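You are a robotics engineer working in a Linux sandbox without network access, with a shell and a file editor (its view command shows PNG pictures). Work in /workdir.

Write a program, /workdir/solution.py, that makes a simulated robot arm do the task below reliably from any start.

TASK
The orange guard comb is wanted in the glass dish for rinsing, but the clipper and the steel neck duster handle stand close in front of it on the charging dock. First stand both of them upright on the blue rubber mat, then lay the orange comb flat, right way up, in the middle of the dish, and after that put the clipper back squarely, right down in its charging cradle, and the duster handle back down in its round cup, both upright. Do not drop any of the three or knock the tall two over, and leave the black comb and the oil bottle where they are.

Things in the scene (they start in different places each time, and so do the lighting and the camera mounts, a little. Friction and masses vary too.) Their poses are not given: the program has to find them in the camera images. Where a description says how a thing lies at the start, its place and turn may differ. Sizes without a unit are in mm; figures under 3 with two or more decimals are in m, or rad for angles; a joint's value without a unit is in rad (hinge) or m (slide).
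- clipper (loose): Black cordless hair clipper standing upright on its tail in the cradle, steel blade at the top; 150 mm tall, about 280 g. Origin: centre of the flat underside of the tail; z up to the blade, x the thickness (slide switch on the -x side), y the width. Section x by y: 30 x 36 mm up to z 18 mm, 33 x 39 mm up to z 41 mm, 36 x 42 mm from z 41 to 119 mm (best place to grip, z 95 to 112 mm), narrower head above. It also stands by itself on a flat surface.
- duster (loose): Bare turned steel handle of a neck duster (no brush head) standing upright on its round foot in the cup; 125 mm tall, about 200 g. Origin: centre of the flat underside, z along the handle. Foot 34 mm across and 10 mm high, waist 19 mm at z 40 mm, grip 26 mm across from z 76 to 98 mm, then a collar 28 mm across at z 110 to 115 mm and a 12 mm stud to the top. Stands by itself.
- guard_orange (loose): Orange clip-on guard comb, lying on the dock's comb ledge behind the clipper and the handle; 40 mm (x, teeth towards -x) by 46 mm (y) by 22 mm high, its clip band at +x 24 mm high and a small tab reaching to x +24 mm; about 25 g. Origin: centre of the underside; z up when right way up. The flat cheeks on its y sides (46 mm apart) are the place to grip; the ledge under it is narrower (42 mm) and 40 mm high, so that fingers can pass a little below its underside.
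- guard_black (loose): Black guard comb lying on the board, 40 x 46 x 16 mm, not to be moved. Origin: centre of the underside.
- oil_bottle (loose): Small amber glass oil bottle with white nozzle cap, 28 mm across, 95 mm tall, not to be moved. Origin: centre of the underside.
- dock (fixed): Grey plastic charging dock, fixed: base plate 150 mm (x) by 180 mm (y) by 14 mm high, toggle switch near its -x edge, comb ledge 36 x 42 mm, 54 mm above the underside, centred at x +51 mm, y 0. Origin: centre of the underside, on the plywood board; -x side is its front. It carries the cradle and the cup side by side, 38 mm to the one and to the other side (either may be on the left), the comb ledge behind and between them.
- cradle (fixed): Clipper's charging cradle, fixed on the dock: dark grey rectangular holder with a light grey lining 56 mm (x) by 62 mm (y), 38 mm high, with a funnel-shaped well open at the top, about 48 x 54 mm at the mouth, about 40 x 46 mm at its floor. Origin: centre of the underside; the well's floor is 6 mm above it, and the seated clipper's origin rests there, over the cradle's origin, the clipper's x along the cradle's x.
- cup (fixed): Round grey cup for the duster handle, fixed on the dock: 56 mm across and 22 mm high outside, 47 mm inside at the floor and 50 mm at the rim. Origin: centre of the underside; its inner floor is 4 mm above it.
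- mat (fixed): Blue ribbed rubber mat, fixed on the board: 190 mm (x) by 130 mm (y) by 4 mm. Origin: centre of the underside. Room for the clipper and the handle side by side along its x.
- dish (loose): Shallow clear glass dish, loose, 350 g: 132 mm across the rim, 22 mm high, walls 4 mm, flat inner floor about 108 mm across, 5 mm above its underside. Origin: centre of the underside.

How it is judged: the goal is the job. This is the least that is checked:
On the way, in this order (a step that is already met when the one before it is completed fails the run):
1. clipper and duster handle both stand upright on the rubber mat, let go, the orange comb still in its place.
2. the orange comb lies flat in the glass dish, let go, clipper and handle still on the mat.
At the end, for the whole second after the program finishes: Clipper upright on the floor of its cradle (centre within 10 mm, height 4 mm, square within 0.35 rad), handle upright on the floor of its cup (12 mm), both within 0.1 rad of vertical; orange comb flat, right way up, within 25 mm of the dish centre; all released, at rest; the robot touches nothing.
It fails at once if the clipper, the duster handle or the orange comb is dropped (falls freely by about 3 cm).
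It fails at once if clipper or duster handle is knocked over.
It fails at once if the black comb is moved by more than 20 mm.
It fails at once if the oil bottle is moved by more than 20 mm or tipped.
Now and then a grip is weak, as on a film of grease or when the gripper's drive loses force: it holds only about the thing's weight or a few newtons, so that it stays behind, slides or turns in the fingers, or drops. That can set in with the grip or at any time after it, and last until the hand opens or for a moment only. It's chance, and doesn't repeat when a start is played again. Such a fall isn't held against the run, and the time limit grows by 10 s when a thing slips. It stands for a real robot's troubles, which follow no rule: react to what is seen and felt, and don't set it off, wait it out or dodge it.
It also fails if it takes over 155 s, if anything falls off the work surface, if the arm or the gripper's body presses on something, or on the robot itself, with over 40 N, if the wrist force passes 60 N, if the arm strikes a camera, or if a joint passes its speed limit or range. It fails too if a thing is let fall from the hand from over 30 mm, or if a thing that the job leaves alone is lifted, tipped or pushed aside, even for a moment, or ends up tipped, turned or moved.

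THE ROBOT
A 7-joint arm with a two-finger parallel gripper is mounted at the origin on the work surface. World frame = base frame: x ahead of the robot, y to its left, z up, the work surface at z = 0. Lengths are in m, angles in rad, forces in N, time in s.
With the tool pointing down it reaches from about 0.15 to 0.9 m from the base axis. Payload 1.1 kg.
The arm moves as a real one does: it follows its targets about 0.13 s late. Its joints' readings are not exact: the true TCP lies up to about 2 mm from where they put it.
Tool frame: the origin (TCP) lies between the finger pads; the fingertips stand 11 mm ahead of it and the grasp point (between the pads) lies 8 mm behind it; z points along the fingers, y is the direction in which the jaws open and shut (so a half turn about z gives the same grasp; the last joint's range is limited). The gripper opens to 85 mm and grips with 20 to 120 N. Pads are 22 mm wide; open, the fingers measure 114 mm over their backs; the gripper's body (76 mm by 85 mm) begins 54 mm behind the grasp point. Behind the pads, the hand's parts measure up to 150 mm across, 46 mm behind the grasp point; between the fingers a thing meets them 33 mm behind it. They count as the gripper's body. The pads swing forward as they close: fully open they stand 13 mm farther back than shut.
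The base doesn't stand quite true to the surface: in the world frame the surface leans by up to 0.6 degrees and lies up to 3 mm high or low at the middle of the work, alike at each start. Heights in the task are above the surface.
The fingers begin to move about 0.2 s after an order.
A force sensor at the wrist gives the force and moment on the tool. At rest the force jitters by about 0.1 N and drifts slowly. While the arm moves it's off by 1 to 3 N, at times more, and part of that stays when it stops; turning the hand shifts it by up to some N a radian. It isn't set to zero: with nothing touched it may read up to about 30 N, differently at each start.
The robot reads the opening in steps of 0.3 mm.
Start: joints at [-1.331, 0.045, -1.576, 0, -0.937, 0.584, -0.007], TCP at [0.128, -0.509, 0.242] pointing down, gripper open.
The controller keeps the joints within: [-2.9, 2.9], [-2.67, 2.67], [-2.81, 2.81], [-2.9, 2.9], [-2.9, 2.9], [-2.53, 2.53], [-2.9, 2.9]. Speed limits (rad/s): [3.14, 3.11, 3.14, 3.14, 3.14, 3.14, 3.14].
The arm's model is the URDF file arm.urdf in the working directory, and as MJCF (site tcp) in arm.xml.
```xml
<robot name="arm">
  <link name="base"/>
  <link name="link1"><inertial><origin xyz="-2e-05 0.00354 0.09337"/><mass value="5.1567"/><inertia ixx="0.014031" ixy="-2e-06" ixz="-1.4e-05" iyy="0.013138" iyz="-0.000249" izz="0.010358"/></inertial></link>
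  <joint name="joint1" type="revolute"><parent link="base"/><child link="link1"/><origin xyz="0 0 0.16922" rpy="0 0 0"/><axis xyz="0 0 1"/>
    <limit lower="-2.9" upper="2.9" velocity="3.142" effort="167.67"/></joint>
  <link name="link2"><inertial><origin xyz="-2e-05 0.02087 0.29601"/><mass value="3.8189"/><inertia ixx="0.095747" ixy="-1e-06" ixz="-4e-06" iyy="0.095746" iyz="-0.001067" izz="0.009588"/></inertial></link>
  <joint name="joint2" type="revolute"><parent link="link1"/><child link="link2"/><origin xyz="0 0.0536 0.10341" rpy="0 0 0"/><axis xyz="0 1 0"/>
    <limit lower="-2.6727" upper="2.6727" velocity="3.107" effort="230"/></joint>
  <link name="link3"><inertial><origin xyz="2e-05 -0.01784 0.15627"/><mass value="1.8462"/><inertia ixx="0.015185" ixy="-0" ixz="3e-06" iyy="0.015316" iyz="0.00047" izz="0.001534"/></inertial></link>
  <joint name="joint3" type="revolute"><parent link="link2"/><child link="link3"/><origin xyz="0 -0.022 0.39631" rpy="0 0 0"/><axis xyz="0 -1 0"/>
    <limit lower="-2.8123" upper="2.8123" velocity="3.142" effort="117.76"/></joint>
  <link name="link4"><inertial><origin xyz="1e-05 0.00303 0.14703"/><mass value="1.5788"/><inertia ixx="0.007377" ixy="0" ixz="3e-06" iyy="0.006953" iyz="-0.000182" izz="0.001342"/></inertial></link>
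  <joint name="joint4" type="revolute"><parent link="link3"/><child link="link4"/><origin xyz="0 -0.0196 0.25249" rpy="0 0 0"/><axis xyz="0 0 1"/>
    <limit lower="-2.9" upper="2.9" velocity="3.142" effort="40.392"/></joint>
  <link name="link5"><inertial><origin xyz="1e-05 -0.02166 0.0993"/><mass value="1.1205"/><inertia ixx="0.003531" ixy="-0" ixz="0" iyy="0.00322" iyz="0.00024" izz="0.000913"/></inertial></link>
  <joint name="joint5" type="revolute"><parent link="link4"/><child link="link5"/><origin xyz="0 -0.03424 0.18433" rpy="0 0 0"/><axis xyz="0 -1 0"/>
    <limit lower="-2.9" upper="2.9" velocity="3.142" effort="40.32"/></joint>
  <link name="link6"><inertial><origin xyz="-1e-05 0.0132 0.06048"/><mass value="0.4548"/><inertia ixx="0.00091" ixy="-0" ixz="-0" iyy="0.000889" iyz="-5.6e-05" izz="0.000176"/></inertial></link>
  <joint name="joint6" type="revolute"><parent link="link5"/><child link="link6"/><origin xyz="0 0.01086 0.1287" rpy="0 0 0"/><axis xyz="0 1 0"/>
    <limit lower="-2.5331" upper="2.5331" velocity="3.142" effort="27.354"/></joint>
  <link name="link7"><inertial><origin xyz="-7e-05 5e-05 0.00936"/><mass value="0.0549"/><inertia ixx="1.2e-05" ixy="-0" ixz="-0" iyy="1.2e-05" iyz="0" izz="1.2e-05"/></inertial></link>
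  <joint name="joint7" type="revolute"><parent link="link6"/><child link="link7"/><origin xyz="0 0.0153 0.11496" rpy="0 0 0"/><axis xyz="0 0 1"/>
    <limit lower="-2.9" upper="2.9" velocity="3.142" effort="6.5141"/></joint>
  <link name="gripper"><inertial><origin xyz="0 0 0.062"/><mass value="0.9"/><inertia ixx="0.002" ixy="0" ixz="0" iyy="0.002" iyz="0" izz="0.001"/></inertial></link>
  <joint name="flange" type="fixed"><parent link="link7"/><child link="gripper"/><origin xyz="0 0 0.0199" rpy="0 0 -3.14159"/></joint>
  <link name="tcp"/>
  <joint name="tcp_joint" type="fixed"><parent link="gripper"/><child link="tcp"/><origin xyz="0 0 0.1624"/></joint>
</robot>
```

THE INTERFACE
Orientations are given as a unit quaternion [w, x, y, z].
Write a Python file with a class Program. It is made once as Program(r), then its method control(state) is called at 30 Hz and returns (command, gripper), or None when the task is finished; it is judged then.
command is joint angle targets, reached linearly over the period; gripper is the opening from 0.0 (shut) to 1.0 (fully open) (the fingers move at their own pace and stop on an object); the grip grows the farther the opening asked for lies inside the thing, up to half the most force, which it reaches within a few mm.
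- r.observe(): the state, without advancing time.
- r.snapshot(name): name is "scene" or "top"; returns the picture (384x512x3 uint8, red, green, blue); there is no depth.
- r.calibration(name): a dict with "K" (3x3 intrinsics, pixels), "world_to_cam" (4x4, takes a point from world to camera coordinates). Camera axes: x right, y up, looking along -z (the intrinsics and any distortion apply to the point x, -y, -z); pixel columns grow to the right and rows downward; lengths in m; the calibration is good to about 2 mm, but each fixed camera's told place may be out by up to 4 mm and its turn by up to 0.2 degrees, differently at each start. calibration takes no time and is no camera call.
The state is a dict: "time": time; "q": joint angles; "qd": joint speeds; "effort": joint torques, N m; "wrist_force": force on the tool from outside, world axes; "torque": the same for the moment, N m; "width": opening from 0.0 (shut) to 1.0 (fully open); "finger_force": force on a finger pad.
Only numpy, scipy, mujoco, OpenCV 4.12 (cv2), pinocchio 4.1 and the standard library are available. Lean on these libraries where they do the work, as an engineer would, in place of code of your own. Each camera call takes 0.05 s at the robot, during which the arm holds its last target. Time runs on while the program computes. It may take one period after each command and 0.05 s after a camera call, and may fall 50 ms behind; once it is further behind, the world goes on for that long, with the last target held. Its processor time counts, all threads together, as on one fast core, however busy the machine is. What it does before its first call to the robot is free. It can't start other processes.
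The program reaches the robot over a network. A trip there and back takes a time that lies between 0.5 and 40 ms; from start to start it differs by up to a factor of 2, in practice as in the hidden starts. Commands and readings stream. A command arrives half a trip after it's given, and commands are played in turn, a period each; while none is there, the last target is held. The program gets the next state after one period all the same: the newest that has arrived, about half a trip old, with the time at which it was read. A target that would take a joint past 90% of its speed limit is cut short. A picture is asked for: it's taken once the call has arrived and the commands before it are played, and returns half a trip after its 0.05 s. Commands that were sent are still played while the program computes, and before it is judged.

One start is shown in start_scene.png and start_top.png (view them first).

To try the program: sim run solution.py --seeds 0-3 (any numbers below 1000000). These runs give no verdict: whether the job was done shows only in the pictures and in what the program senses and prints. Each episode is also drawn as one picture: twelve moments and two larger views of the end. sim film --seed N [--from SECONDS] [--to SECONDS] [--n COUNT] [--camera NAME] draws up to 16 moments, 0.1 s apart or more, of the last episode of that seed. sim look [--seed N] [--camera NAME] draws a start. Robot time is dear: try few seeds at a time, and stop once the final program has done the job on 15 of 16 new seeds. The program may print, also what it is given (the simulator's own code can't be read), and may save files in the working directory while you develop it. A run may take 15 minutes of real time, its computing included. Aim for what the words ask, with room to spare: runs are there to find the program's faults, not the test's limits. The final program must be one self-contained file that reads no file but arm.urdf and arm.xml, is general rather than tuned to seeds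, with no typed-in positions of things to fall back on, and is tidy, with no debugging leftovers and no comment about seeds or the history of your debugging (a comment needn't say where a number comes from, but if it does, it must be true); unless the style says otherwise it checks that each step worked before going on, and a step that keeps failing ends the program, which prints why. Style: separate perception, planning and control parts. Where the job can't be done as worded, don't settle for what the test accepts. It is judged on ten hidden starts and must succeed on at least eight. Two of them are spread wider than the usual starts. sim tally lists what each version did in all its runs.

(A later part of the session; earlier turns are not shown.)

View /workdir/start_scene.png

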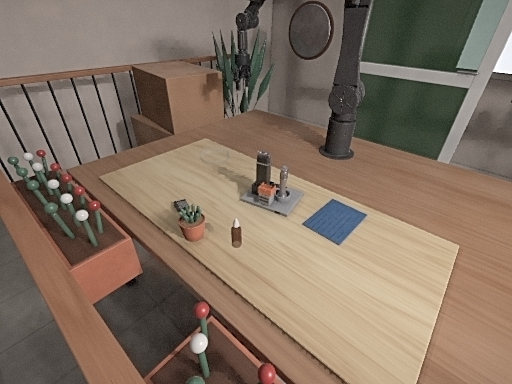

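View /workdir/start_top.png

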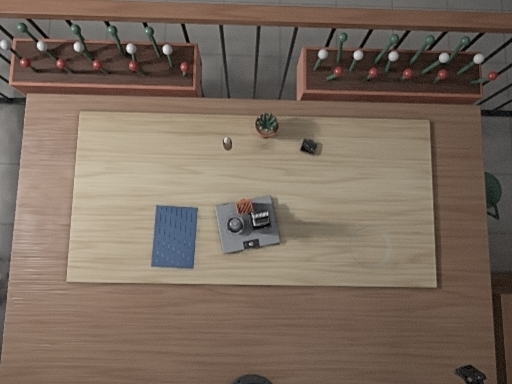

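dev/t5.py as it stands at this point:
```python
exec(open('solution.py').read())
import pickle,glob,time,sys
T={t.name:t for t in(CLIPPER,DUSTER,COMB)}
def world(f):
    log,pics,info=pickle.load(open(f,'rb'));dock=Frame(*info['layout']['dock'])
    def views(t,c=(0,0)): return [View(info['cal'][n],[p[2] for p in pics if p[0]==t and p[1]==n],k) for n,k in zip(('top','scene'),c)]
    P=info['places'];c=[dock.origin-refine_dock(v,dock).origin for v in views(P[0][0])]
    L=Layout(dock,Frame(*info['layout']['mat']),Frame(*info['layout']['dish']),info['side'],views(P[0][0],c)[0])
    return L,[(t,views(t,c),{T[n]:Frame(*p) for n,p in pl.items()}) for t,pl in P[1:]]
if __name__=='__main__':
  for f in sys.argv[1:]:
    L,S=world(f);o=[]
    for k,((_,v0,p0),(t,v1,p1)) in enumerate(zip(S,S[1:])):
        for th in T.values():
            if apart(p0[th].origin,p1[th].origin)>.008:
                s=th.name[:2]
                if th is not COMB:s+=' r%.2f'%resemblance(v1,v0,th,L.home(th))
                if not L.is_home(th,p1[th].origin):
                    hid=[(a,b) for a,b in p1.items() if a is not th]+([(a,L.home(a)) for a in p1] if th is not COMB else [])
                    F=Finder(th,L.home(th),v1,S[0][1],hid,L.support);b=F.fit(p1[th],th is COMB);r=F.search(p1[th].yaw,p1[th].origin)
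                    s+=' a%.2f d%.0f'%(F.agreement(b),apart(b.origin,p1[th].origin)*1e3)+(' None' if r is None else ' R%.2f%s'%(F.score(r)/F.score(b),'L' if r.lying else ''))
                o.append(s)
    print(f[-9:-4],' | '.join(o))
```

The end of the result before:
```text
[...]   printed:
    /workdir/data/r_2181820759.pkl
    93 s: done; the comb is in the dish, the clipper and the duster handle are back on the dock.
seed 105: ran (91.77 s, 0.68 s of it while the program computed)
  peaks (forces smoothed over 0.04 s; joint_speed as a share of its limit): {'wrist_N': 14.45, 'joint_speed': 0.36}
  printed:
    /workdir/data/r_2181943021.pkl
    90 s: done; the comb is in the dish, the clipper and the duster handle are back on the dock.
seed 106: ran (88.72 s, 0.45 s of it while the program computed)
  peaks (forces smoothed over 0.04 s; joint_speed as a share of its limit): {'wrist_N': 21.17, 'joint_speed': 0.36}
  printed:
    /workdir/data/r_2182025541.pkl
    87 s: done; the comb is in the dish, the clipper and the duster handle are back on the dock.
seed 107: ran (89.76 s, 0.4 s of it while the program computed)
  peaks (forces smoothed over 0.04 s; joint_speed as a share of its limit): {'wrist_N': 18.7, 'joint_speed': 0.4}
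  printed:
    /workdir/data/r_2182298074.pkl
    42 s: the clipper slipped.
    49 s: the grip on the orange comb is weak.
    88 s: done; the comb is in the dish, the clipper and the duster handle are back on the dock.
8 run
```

```bash
cd /workdir; cat > dev/ver.py <<'E'
import sys;sys.path.insert(0,'dev')
from t5 import *
rows=[]
for f in sys.argv[1:]:
    L,S=world(f);log,pics,info=pickle.load(open(f,'rb'));r=[]
    k=next(i for i,s in enumerate(S) if apart(s[2][COMB].origin,L.dish.origin)<.02)
    def crop(i,c,p,h):
        u=S[i][1][c].project(p).astype(int);im=[q[2] for q in pics if q[0]==S[i][0] and q[1]==('top','scene')[c]][0]
        return cv2.resize(im[u[1]-h:u[1]+h,u[0]-h:u[0]+h,::-1],(220,220),interpolation=cv2.INTER_CUBIC)
    rows.append(np.hstack([crop(k,0,L.mat.at(0,0,.04),45),crop(k,1,L.mat.at(0,0,.06),45),crop(-1,0,L.dish.at(0,0,.02),30),crop(-1,1,L.dish.at(0,0,.01),30),crop(-1,0,L.dock.at(0,0,.04),40),crop(-1,1,L.dock.at(0,0,.07),40),crop(0,1,L.dock.at(0,0,.07),40)]))
    o=[]
    for a,b in zip(log,log[1:]):
        if 'lower' in a[0] and 'release' in b[0]:
            for th in(CLIPPER,DUSTER):
                if L.is_home(th,b[3]):o.append('%s %.1f'%(th.name[:2],(b[3][2]-th.grip_height-L.home(th).origin[2])*1e3))
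    print(f[-9:-4],'seat mm',o)
cv2.imwrite('pics/ver.png',np.vstack(rows))
E
python dev/ver.py data/r_*; cat solution.py
```

View /workdir/pics/ver.png

```text
53570 seat mm ['cl -0.8', 'du -0.9']
55670 seat mm ['cl -0.9', 'du -0.9']
55744 seat mm ['du -1.1', 'cl -0.6']
59331 seat mm ['cl 0.3', 'du 0.3']
20759 seat mm ['du 1.5', 'cl -0.1']
43021 seat mm ['du -1.2', 'cl -0.5']
25541 seat mm ['cl -0.8', 'du -0.9']
98074 seat mm ['cl 0.9', 'du -0.8']
"""Clear the clipper and the duster handle off their dock, lay the orange comb in the dish, put them back.

Perception finds the dock, the mat, the dish and the three things in the two cameras' pictures. Planning
turns these into hand poses and routes. Control moves the arm and feels for contact and for slips. Job
ties the three together and checks every step. Lengths are in m, angles in rad, forces in N.
"""
from collections import deque
from dataclasses import dataclass, replace

import cv2
import mujoco
import numpy as np
from scipy.ndimage import map_coordinates
from scipy.optimize import least_squares, minimize

PERIOD = 1 / 30
UP = np.array([0.0, 0.0, 1.0])

# The hand.
MAX_OPENING = 0.085
GRASP_BEHIND_TCP = 0.008
TIP_AHEAD = 0.019           # of the grasp point
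PAD_HALF_WIDTH = 0.011
FULL_SQUEEZE = 60.0

# The furniture. Heights on the dock are above its underside.
DOCK_SIZE = (0.150, 0.180, 0.014)
HOLDER_OFFSET = 0.038
CRADLE_FLOOR, CRADLE_RIM = 0.020, 0.052
CUP_FLOOR, CUP_RIM = 0.018, 0.036
LEDGE = (0.051, 0.0, 0.054)
MAT_SIZE = (0.190, 0.130, 0.004)
DISH_RADIUS, DISH_HEIGHT, DISH_FLOOR = 0.066, 0.022, 0.005


class Failure(Exception):
    """The job cannot go on."""


class Mishap(Exception):
    """A step went wrong in a way that a new look and another try may mend."""


class Slip(Mishap):
    """The grip has weakened, or the thing has moved in it."""


class Bump(Mishap):
    """The hand or what it carries has met something."""


@dataclass(frozen=True)
class Thing:
    name: str
    height: float
    weight: float
    grip_height: float      # of the grasp point above the underside
    grip_turn: float        # of the tool's x axis from the thing's
    round: bool
    sections: tuple         # (bottom, top, size in x, size in y), from the underside up
    lying_radius: float = 0.0       # height of its axis when it has fallen over
    lying_grip: float = 0.0         # from its underside to where it is gripped then

    @property
    def widths(self):
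        """Least and most that the jaws may find at its longest section, however it is turned."""
        longest = max(self.sections, key=lambda section: section[1] - section[0])
        return min(longest[2:]), max(longest[2:])


CLIPPER = Thing("clipper", 0.150, 2.75, 0.119, np.pi / 2, False,
                ((0.0, 0.018, 0.030, 0.036), (0.018, 0.041, 0.033, 0.039),
                 (0.041, 0.119, 0.036, 0.042), (0.119, 0.146, 0.026, 0.040)), 0.019, 0.100)
DUSTER = Thing("duster handle", 0.125, 1.95, 0.094, np.pi / 2, True,
               ((0.0, 0.010, 0.034, 0.034), (0.010, 0.060, 0.021, 0.021),
                (0.060, 0.115, 0.026, 0.026), (0.115, 0.125, 0.012, 0.012)), 0.015, 0.087)
COMB = Thing("orange comb", 0.024, 0.25, 0.019, 0.0, False, ((0.0, 0.022, 0.040, 0.046),))


# ================================================================ perception


def turn(yaw):
    """Rotation matrix about the vertical."""
    c, s = np.cos(yaw), np.sin(yaw)
    return np.array([[c, -s, 0.0], [s, c, 0.0], [0.0, 0.0, 1.0]])


def wrap(angle, period=2 * np.pi):
    return (angle + period / 2) % period - period / 2


@dataclass
class Frame:
    """A place in the world and a turn about the vertical.

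    For a thing that is lying, the origin is under its tail and the yaw points from there to its head.
    """
    origin: np.ndarray
    yaw: float = 0.0
    lying: bool = False

    def at(self, x, y, z):
        return self.origin + turn(self.yaw) @ (x, y, z)

    def local(self, point):
        return (point - self.origin) @ turn(self.yaw)


class View:
    """One camera's picture (the mean of a few shots) with its geometry."""

    def __init__(self, calibration, shots, correction=0.0):
        pose = np.diag([1.0, -1.0, -1.0]) @ np.asarray(calibration["world_to_cam"])[:3]
        self.matrix = np.asarray(calibration["K"]) @ pose[:, :3]
        self.centre = correction - pose[:, :3].T @ pose[:, 3]
        red, green, blue = np.moveaxis(np.mean(shots, axis=0, dtype=np.float32), -1, 0)
        self.total = red + green + blue + 10
        # Colour ratios, which shadows leave nearly unchanged.
        self.warmth = (red - blue) / self.total
        self.redness = (red - green) / self.total

    def project(self, points):
        p = (points - self.centre) @ self.matrix.T
        return p[..., :2] / p[..., 2:]

    def on_plane(self, pixels, z):
        """World points at height z that are seen at these pixels."""
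        pixels = np.asarray(pixels, float)
        rays = np.concatenate([pixels, np.ones_like(pixels[..., :1])], -1) @ np.linalg.inv(self.matrix).T
        return self.centre + rays * (z - self.centre[2]) / rays[..., 2:]

    def sample(self, image, points):
        uv = self.project(points)
        return map_coordinates(image, [uv[..., 1], uv[..., 0]], order=1, mode="nearest")


def find_rectangle(view, mask, size, z):
    """Frame of the blob in the mask that best matches a rectangle of this size (x, y)."""
    kernel = np.ones((5, 5), np.uint8)
    mask = cv2.morphologyEx(mask.astype(np.uint8), cv2.MORPH_CLOSE, kernel)
    mask = cv2.morphologyEx(mask, cv2.MORPH_OPEN, kernel)
    best, least = None, 0.05
    for contour in cv2.findContours(mask, cv2.RETR_LIST, cv2.CHAIN_APPROX_NONE)[0]:
        points = view.on_plane(contour[:, 0], z)[:, :2].astype(np.float32)
        centre, sides, degrees = cv2.minAreaRect(points * 1000)
        for quarter, (a, b) in enumerate((sides, sides[::-1])):
            misfit = abs(a / 1000 - size[0]) + abs(b / 1000 - size[1])
            if misfit < least:
                least = misfit
                best = Frame(np.r_[np.array(centre) / 1000, z], wrap(np.radians(degrees + 90 * quarter), np.pi))
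    return best


def plate_outline(view, x, y, z, yaw):
    """Pixels on the outline of the dock's plate, and the outward normals there."""
    half = np.array(DOCK_SIZE[:2]) / 2
    rotation, centre = turn(yaw), np.array([x, y, z])
    pixels, normals = [], []
    for axis, sign in ((0, 1), (0, -1), (1, 1), (1, -1)):
        outward, along = sign * rotation[:, axis], rotation[:, 1 - axis]
        middle = centre + half[axis] * outward
        if (view.centre - middle) @ outward < 0:
            middle = middle + (0, 0, DOCK_SIZE[2])
        edge = view.project(middle + np.linspace(-0.9, 0.9, 30)[:, None] * half[1 - axis] * along)
        normal = (edge[-1] - edge[0])[::-1] * (1, -1)
        normal *= np.sign(normal @ (edge[0] - view.project(centre))) / np.linalg.norm(normal)
        pixels.append(edge)
        normals.append(np.tile(normal, (len(edge), 1)))
    return np.vstack(pixels), np.vstack(normals)


def refine_dock(view, dock):
    """Fit the plate's outline to the grey-to-wood edge, at the given height; None if it is not seen."""
    z = dock.origin[2]
    guess = np.array([*dock.origin[:2], dock.yaw])
    steps = np.arange(-4, 4.01, 0.25)
    for _ in range(4):
        pixels, normals = plate_outline(view, *guess[:2], z, guess[2])
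        lines = pixels[:, None] + normals[:, None] * steps[:, None]
        profile = map_coordinates(view.warmth, [lines[..., 1], lines[..., 0]], order=1, mode="nearest")
        grey, wood = profile[:, :5].mean(1), profile[:, -5:].mean(1)
        clean = (grey < 0.04) & (wood - grey > 0.04) & (wood < 0.2)
        if clean.sum() < 25:
            return None
        share = (profile[clean] - grey[clean, None]) / (wood - grey)[clean, None]
        shift = steps[-1] + 0.125 - 0.25 * np.clip(share, -0.2, 1.2).sum(1)
        edge = pixels[clean] + normals[clean] * shift[:, None]

        def misfit(p):
            model = plate_outline(view, *p[:2], z, p[2])[0][clean]
            return ((model - edge) * normals[clean]).sum(1) + p[3]

        guess = least_squares(misfit, np.r_[guess, 0.0], loss="soft_l1", f_scale=0.3,
                              x_scale=[1e-3, 1e-3, 1e-2, 0.3], max_nfev=8).x[:3]
    return Frame(np.r_[guess[:2], z], guess[2])


def find_dish(view, z, near):
    """Centre of the glass dish, by the ring that its wall draws on the wood; None if there is no clear one."""
    step = 0.002
    xs, ys = np.meshgrid(near[0] + np.arange(-0.4, 0.3, step), near[1] + np.arange(-0.8, 0.8, step), indexing="ij")
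    grid = np.stack([xs, ys, np.full_like(xs, z + DISH_HEIGHT)], -1)
    # Grain is darker and warmer than the wood around it and cancels in this sum; glass is darker or bluer.
    tone = cv2.GaussianBlur(view.sample(np.log(view.total) + 5 * view.warmth, grid), (0, 0), 0.8)
    warmth = view.sample(view.warmth, grid)
    tone[warmth < 0.03] = np.nan

    def shifted(radius, angle):
        offset = np.round(radius / step * np.array([np.cos(angle), np.sin(angle)])).astype(int)
        return np.roll(tone, -offset, (0, 1))

    angles = np.linspace(0, 2 * np.pi, 48, endpoint=False)
    score = np.zeros_like(tone)
    for angle in angles:
        inner, rim, outer = (shifted(DISH_RADIUS + d, angle) for d in (-0.016, -0.003, 0.006))
        score += np.nan_to_num(np.clip(np.minimum(inner, outer) - rim, -0.02, 0.04), nan=-0.01)
    score = cv2.GaussianBlur(score / len(angles), (0, 0), 0.8)
    peak = np.unravel_index(np.argmax(score), score.shape)
    rest = score[np.hypot(xs - xs[peak], ys - ys[peak]) > 0.03].max()
    if score[peak] < 1.5 * max(rest, 0.008):
        return None
    return Frame(np.array([xs[peak], ys[peak], z]))


def find_dock(top, scene):
    """The dock's frame. Its height is where the two cameras' views of it agree best."""
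    warmth = cv2.GaussianBlur(top.warmth, (0, 0), 0.7)
    rough = find_rectangle(top, (warmth < 0.04) & (warmth > -0.07), DOCK_SIZE, DOCK_SIZE[2])
    dock = rough and refine_dock(top, rough)
    if dock is None:
        return None
    middle = DOCK_SIZE[2] * UP
    pixel = top.project(dock.origin + middle)
    candidates = [Frame(top.on_plane(pixel, z + DOCK_SIZE[2]) - middle, dock.yaw)
                  for z in np.arange(-0.005, 0.045, 0.001)]

    def contrast(frame):
        pixels, normals = plate_outline(scene, *frame.origin, frame.yaw)
        outside, inside = (map_coordinates(scene.warmth, (pixels + side * normals).T[::-1], order=1)
                           for side in (1.5, -1.5))
        return np.clip(outside - inside, 0, 0.1).sum()

    return max(candidates, key=contrast)


def find_mat(top, z):
    return find_rectangle(top, cv2.GaussianBlur(top.warmth, (0, 0), 0.7) < -0.04, MAT_SIZE, z + MAT_SIZE[2])


def find_clipper_side(views, dock):
    """+1 or -1: the side of the dock's y axis with the clipper, which is darker than the steel handle."""
    top, scene = views

    def brightness(side):
        y = side * HOLDER_OFFSET
        body = np.array([dock.at(0, y + dy, z) for dy in (-0.005, 0, 0.005) for z in np.linspace(0.085, 0.125, 8)])
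        crown = np.array([dock.at(dx, y + dy, 0.135) for dx in np.linspace(-0.007, 0.007, 7)
                          for dy in np.linspace(-0.007, 0.007, 7)])
        return np.median(scene.sample(scene.total, body)) * np.percentile(top.sample(top.total, crown), 25)

    return 1 if brightness(1) < brightness(-1) else -1


def ramp(value, low, high):
    return np.clip((value - low) / (high - low), 0, 1)


def is_bare(top, points):
    """Whether the top camera sees only wood, lit or shaded, at these points."""
    if len(points) == 0:
        return True
    warmth, total = top.sample(top.warmth, points), top.sample(top.total, points)
    return np.sum((warmth < 0.45 * np.median(warmth)) | (total < 0.4 * np.median(total))) < 3


def solid(thing, frame):
    """The corners of each of the thing's sections, in the world."""
    angles = np.arange(8) * np.pi / 4
    ring = (np.c_[np.cos(angles), np.sin(angles)] * 0.52 if thing.round
            else np.array([[1, 1], [1, -1], [-1, -1], [-1, 1]]) * 0.5)
    corners = np.array([[(*point, z) for z in (bottom, top) for point in ring * size]
                        for bottom, top, *size in thing.sections])
    if frame.lying:
        corners = corners[..., ::-1] + thing.lying_radius * UP
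    return frame.origin + corners @ turn(frame.yaw).T


def silhouette(view, thing, frame):
    """The window of the picture that holds the thing, and the share of each pixel in it that the thing covers."""
    fine = 4
    pixels = view.project(solid(thing, frame))
    size = np.array(view.total.shape[::-1])
    low = np.clip(np.floor(pixels.min((0, 1))).astype(int) - 1, 0, size - 1)
    high = np.clip(np.ceil(pixels.max((0, 1))).astype(int) + 2, low + 1, size)
    canvas = np.zeros((high - low)[::-1] * fine, np.uint8)
    for section in pixels:
        polygon = np.round(((section - low + 0.5) * fine - 0.5) * 16).astype(np.int32)
        cv2.fillConvexPoly(canvas, cv2.convexHull(polygon), 255, shift=4)
    cover = cv2.resize(canvas, tuple(high - low), interpolation=cv2.INTER_AREA) / 255
    return np.s_[low[1]:high[1], low[0]:high[0]], cover


def change(view, reference):
    """0 to 1 for each pixel: how surely it shows something new, rather than a shadow or nothing."""
    fading = np.abs(view.warmth - reference.warmth) / np.maximum(np.abs(reference.warmth), 0.06)
    light = np.log(view.total / reference.total)
    brighter_than_mat = ramp(light, 0.15, 0.35) * (reference.warmth < -0.05)
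    shadow_or_steel = 0.4 * ramp(np.abs(light), 0.04, 0.1)
    return np.max([ramp(fading, 0.15, 0.5), ramp(-light, 0.5, 0.8), brighter_than_mat, shadow_or_steel], axis=0)


def orange(view):
    """0 to 1 for each pixel."""
    return ramp(cv2.GaussianBlur(view.redness, (0, 0), 0.7), 0.05, 0.12)


def new_orange(view, reference, ledge):
    """As orange, but without the pots and the like: what was orange in the reference away from the ledge."""
    fixed = orange(reference)
    (rows, columns), _ = silhouette(view, COMB, ledge)
    fixed[rows.start - 4:rows.stop + 4, columns.start - 4:columns.stop + 4] = 0
    return orange(view) * (fixed < 0.6)


def resemblance(views, earlier, thing, frame):
    """Correlation of the pictures with earlier ones around the upper part of a standing thing."""
    upper = replace(thing, sections=[s for s in thing.sections if s[1] > thing.height / 2])
    scores = []
    for pair in zip(views, earlier):
        window, _ = silhouette(pair[0], upper, frame)
        now, then = (cv2.GaussianBlur(np.log(view.total), (0, 0), 1.2)[window].ravel() for view in pair)
        scores.append(np.corrcoef(now, then)[0, 1])
    return np.mean(scores)


class Finder:
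    """Finds one thing by matching its silhouette in both pictures against those taken before any was moved."""

    WEIGHTS = (1.0, 0.4)        # top, scene

    def __init__(self, thing, home, views, reference, hidden, support):
        """hidden: (thing, frame) pairs whose pixels tell nothing. support: height of the ground at a point."""
< truncated lines 352-791 >
...= [np.zeros(3), np.zeros(3)]       # of the cameras' told places
        self.travel_z = arm.pose[2]
        self.layout = None
        self.reference = None                               # the views before anything was moved
        self.views = None                                   # the latest views
        self.places = {}                                    # where each thing is believed to be

    def run(self):
        yield from self.survey()
        layout = self.layout
        self.places = {thing: layout.home(thing) for thing in (CLIPPER, DUSTER, COMB)}
        self.reference = self.views = yield from self.look()
        self.locate(COMB, False)
        for thing in (*layout.tall, COMB):
            yield from self.bring(thing, layout.away(thing))
        for thing in reversed(layout.tall):
            yield from self.bring(thing, layout.home(thing))
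        self.locate(COMB, False)
        if apart(self.places[COMB].origin, layout.dish.origin) > 0.02:
            raise Failure("the comb is no longer in the middle of the dish")
        self.report("done; the comb is in the dish, the clipper and the duster handle are back on the dock")

    def report(self, news):
        print(f"{self.arm.state['time']:.0f} s: {news}.")

    # ---- finding things

    def snap(self, shots):
        return [View(self.robot.calibration(name), [self.robot.snapshot(name) for _ in range(shots)], correction)
                for name, correction in zip(CAMERAS, self.corrections)]

    def look(self):
        yield from self.travel(hand_pose(PARK, np.copysign(np.pi / 2, self.arm.pose[3])))
        yield from self.arm.wait(0.2)
        return self.snap(2)

    def survey(self):
        """Find the furniture in the pictures, then fix the dock's place and the mat's height by touch."""
        top, scene = views = self.snap(4)
        seen = require(find_dock(top, scene), "cannot see the dock")
        mat = require(find_mat(top, seen.origin[2]), "cannot see the mat")
        require(find_dish(top, seen.origin[2], seen.origin), "cannot see the dish")
        clipper_side = find_clipper_side(views, seen)
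        dock = yield from self.feel_dock(seen, np.sign(seen.local(mat.origin)[1]))
        board = dock.origin[2]
        self.travel_z = board + TRAVEL_HEIGHT
        for view, correction in zip(views, self.corrections):
            seen = refine_dock(view, dock)
            if seen is not None:
                correction += dock.origin - seen.origin
                view.centre += correction
        mat = require(find_mat(top, board), "cannot see the mat")
        dish = require(find_dish(top, board, dock.origin), "cannot see the dish")
        radial = np.arctan2(mat.origin[1], mat.origin[0])
        above = hand_pose(mat.at(0, 0, TIP_AHEAD + 0.012), np.clip(self.arm.pose[3], radial - 2, radial + 2))
        yield from self.arm.move((at_height(self.arm.pose, board + 0.13), FAST),
                                 (at_height(above, board + 0.13), FAST), (above, BRISK))
        mat.origin[2] = require((yield from self.arm.touch(-UP, 0.03)), "cannot feel the mat")[2] - TIP_AHEAD
        self.layout = Layout(dock, mat, dish, clipper_side, top)

    def feel_dock(self, dock, side):
        """Touch the top, the front and one side of the dock's plate with the shut fingers."""
        arm = self.arm
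        front, flank = (size / 2 + PAD_HALF_WIDTH for size in DOCK_SIZE[:2])
        along, across = (nearest_yaw(dock.yaw + angle, dock.origin) for angle in (0, np.pi / 2))
        low, high, gap, y = TIP_AHEAD + 0.009, TIP_AHEAD + DOCK_SIZE[2] + 0.007, 0.012, side * 0.058

        def leg(x, y, z, yaw):
            return hand_pose(dock.at(x, y, z), yaw), SLOW

        def feel(direction, distance):
            contact = yield from arm.touch(turn(dock.yaw) @ direction, distance)
            return dock.local(require(contact, "cannot feel the dock where it was seen"))

        arm.opening = 0.0
        yield from self.travel(leg(-0.073, y, high + 0.007, along)[0])
        dock = Frame(dock.at(0, 0, (yield from feel(-UP, 0.05))[2] - TIP_AHEAD - DOCK_SIZE[2]), dock.yaw)
        yield from arm.move(leg(-0.073, y, high, along), leg(-front - gap, y, high, along),
                            leg(-front - gap, y, low, along))
        dock.origin = dock.at((yield from feel((1, 0, 0), 2.2 * gap))[0] + front, 0, 0)
        yield from arm.move(leg(-front - 0.008, y, high, along), leg(-0.08, side * (flank + gap), high, across),
                            leg(-0.066, side * (flank + gap), low, across))
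        dock.origin = dock.at(0, (yield from feel((0, -side, 0), 2.2 * gap))[1] - side * flank, 0)
        yield from arm.move(leg(-0.08, side * (flank + gap), high, across))
        return dock

    def check(self, thing, was_home, in_doubt):
        """Take a new look after handling a thing, and update where it is."""
        earlier, self.views = self.views, (yield from self.look())
        home = self.layout.home(thing)
        if thing is not COMB:
            holder_unchanged = resemblance(self.views, earlier, thing, home) > 0.7
            stayed = was_home and holder_unchanged and in_doubt
            arrived = not was_home and not holder_unchanged and self.layout.is_home(thing, self.places[thing].origin)
            if stayed or arrived:
                self.places[thing] = home
                return
        self.locate(thing, in_doubt)

    def locate(self, thing, in_doubt):
        """Confirm or correct the believed place of the comb, or of a tall thing that is out of its holder."""
        layout, expected = self.layout, self.places[thing]
        hidden = [(other, frame) for other, frame in self.places.items() if other is not thing]
        if thing is not COMB:
            hidden += [(other, layout.home(other)) for other in self.places]
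        finder = Finder(thing, layout.home(thing), self.views, self.reference, hidden, layout.support)
        best = finder.fit(expected, thing is COMB or expected.lying)
        if in_doubt or finder.agreement(best) < 0.2:
            rival = finder.search(expected.yaw, expected.origin)
            if rival is not None and finder.score(rival) > 1.2 * finder.score(best):
                best = rival
        if finder.agreement(best) < -0.5 or finder.score(best) <= 0:
            raise Failure(f"cannot find the {thing.name}")
        # Where the hand let go of a standing thing is known better than the cameras can tell.
        if thing is COMB or best.lying or expected.lying or apart(best.origin, expected.origin) > 0.011:
            self.places[thing] = best

    def other_tall_things(self, thing):
        return [self.places[other].origin for other in self.layout.tall if other is not thing]

    # ---- moving things

    def travel(self, pose):
        """Take the empty hand up, across and down."""
        arm, z = self.arm, max(self.travel_z, self.arm.pose[2])
        yield from arm.move((at_height(arm.pose, z), FAST), (at_height(pose, max(z, pose[2])), FAST), (pose, FAST))

    def bring(self, thing, goal):
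        """Move a thing to its goal, and try again until it is seen there."""
        for _ in range(ATTEMPTS):
            start, trouble = self.places[thing], None
            try:
                yield from self.stand_up(thing) if start.lying else self.transfer(thing, goal)
            except Mishap as mishap:
                trouble = mishap
                self.report(trouble)
            yield from self.check(thing, self.layout.is_home(thing, start.origin), start.lying or trouble is not None)
            place = self.places[thing]
            if place.lying:
                self.report(f"the {thing.name} has fallen over")
            elif apart(place.origin, goal.origin) < 0.012:
                return
        raise Failure(f"the {thing.name} is not in its place after {ATTEMPTS} tries")

    def grasp(self, thing, pose, depth):
        """Come in along the fingers over the last depth, shut them and return the Grip."""
        arm, (least, most) = self.arm, thing.widths
        before = backed_off(pose, depth)
        arm.opening = most + FINGER_ROOM
        yield from self.travel(before)
        yield from arm.wait(0.1)
        try:
            yield from arm.guarded(arm.move((pose, CAREFUL)))
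            yield from arm.wait(0.1)
            free_force = yield from arm.mean_force()
            for _ in range(3):
                yield from arm.set_fingers(least - 0.016)
                grip = Grip(arm, thing, free_force)
                if not least - 0.005 < grip.width < most + 0.004:
                    raise Mishap(f"the fingers did not close on the {thing.name} as they should")
                if not grip.is_weak():
                    return grip
                self.report(f"the grip on the {thing.name} is weak")
                yield from self.release(grip)
            raise Mishap(f"there is no firm grip on the {thing.name}")
        except Mishap:
            yield from arm.set_fingers(most + FINGER_ROOM)
            yield from arm.move((before, SLOW))
            raise

    def release(self, grip):
        """Open the fingers; only a little for the comb, to keep them off the dish's wall."""
        yield from self.arm.set_fingers(grip.width + FINGER_ROOM * (0.6 if grip.thing is COMB else 1.0))

    def transfer(self, thing, goal):
        """Pick a standing thing up and put it down at the goal or, after a mishap, at the nearest safe spot."""
        arm, start = self.arm, self.places[thing]
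        others, lift = self.other_tall_things(thing), thing.grip_height * UP
        route = self.layout.route(thing, start.origin, goal.origin, others)
        yaw = nearest_yaw(start.yaw + thing.grip_turn, start.origin + goal.origin)
        grip = yield from self.grasp(thing, hand_pose(start.origin + lift, yaw),
                                     thing.height - thing.grip_height + TIP_AHEAD + 0.006)
        in_hand = start.yaw - yaw
        if thing is CLIPPER and grip.width > np.mean(thing.widths) - 0.001:
            in_hand += np.pi / 2        # held across its width: it was turned by a fall
        trouble = None
        try:
            yield from arm.move((at_height(arm.pose, arm.pose[2] + 0.009), CAREFUL))
            if not (yield from grip.hangs()):
                raise Slip(f"the {thing.name} stayed behind")
            yield from arm.guarded(arm.move(*carry_legs(thing, route, goal, yaw, goal.yaw - in_hand)), grip)
            ground = goal.origin[2]
            yield from self.lower(grip, ground + lift[2])
        except Mishap as mishap:
            trouble = mishap
            ground = yield from self.save(grip, route, others, isinstance(mishap, Bump))
        self.places[thing] = Frame(at_height(arm.pose[:3], ground), arm.pose[3] + in_hand)
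        yield from self.release(grip)
        if trouble:
            raise trouble

    def lower(self, grip, z):
        """Creep down until the thing rests, which it should with the grasp point at about height z."""
        distance = self.arm.pose[2] - z
        speed = TOUCH_SPEED if distance < 0.02 else 2 * TOUCH_SPEED
        contact = yield from self.arm.touch(-UP, distance + 0.006, speed)
        if contact is None and not grip.is_weak() and (yield from grip.hangs()):
            require((yield from self.arm.touch(-UP, 0.012)), f"the {grip.thing.name} finds nothing to rest on")

    def save(self, grip, route, others, bumped):
        """After a slip or a bump, get the thing onto something flat. Returns the height of that."""
        arm, layout, thing = self.arm, self.layout, grip.thing
        lift = thing.grip_height * UP
        over_dock = outside(layout.dock, DOCK_SIZE, arm.pose[:3]) < FOOTPRINT
        if bumped:
            least = layout.dock.origin[2] + CRADLE_RIM + RIM_CLEARANCE + lift[2] if over_dock else 0.0
            yield from arm.move((at_height(arm.pose, max(arm.pose[2], least) + 0.015), SLOW))
        spot = layout.refuge(thing, arm.pose[:3] - lift, route, others, not bumped)
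        if layout.is_home(thing, spot):
            arm.stop()
        to_refuge = (np.r_[spot[:2], arm.pose[2:]], BRISK)
        # Over the holders there is nowhere to land, so there it moves first and weighs afterwards.
        if over_dock and grip.holds():
            yield from arm.move(to_refuge)
        hangs = yield from grip.hangs()
        if hangs:
            yield from arm.move(to_refuge)
        point = arm.pose[:3]
        ground = layout.home(thing).origin[2] if layout.is_home(thing, point) else layout.support(point)
        if hangs:
            yield from self.lower(grip, ground + lift[2])
        return ground

    def stand_up(self, thing):
        """Grip a fallen thing aslant near its head, swing it upright in the air and stand it down."""
        arm, layout, place = self.arm, self.layout, self.places[thing]
        slant, height = 0.5, 0.025
        point = place.at(thing.lying_grip, 0, height)
        spot = require(layout.standing_spot(thing, point - height * UP, place.yaw, self.other_tall_things(thing)),
                       f"there is no room to stand the {thing.name} up")
        yaw = nearest_yaw(place.yaw, point)
        sense = np.sign(np.cos(yaw - place.yaw))
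        grip = yield from self.grasp(thing, hand_pose(point, yaw, sense * slant), 0.05)
        held = spot.at(thing.lying_radius - height, 0, thing.lying_grip)
        turned = hand_pose(at_height(held, self.travel_z), yaw + wrap(spot.yaw - place.yaw), sense * slant)
        upright = np.r_[turned[:4], sense * (slant - np.pi / 2)]
        trouble = None
        try:
            yield from arm.move((at_height(arm.pose, point[2] + 0.009), CAREFUL))
            yield from arm.wait(0.2)
            yield from arm.guarded(arm.move((at_height(arm.pose, self.travel_z), BRISK)), grip)
            yield from arm.move((turned, BRISK), (upright, BRISK), (at_height(upright, held[2] + 0.02), SLOW))
            yield from self.lower(grip, held[2])
            self.places[thing] = Frame(spot.origin, spot.yaw if thing is CLIPPER else layout.dock.yaw)
        except Mishap as mishap:
            trouble = mishap
            if grip.holds():
                yield from self.lower(grip, point[2])
        yield from self.release(grip)
        back = backed_off(arm.pose, 0.06)
        above = at_height(back, max(back[2], self.travel_z + 0.02))
        yield from arm.move((back, SLOW), (above, BRISK), (np.r_[above[:4], 0.0], BRISK))
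        if trouble:
            raise trouble


class Program:
    def __init__(self, r):
        self.arm = Arm(r.observe())
        self.job = Job(r, self.arm)
        self.steps = self.job.run()

    def control(self, state):
        self.arm.state = state
        try:
            next(self.steps)
        except StopIteration:
            return None
        except Failure as failure:
            print(f"Giving up: {failure}.")
            return None
        return self.arm.q, self.arm.opening / MAX_OPENING
```

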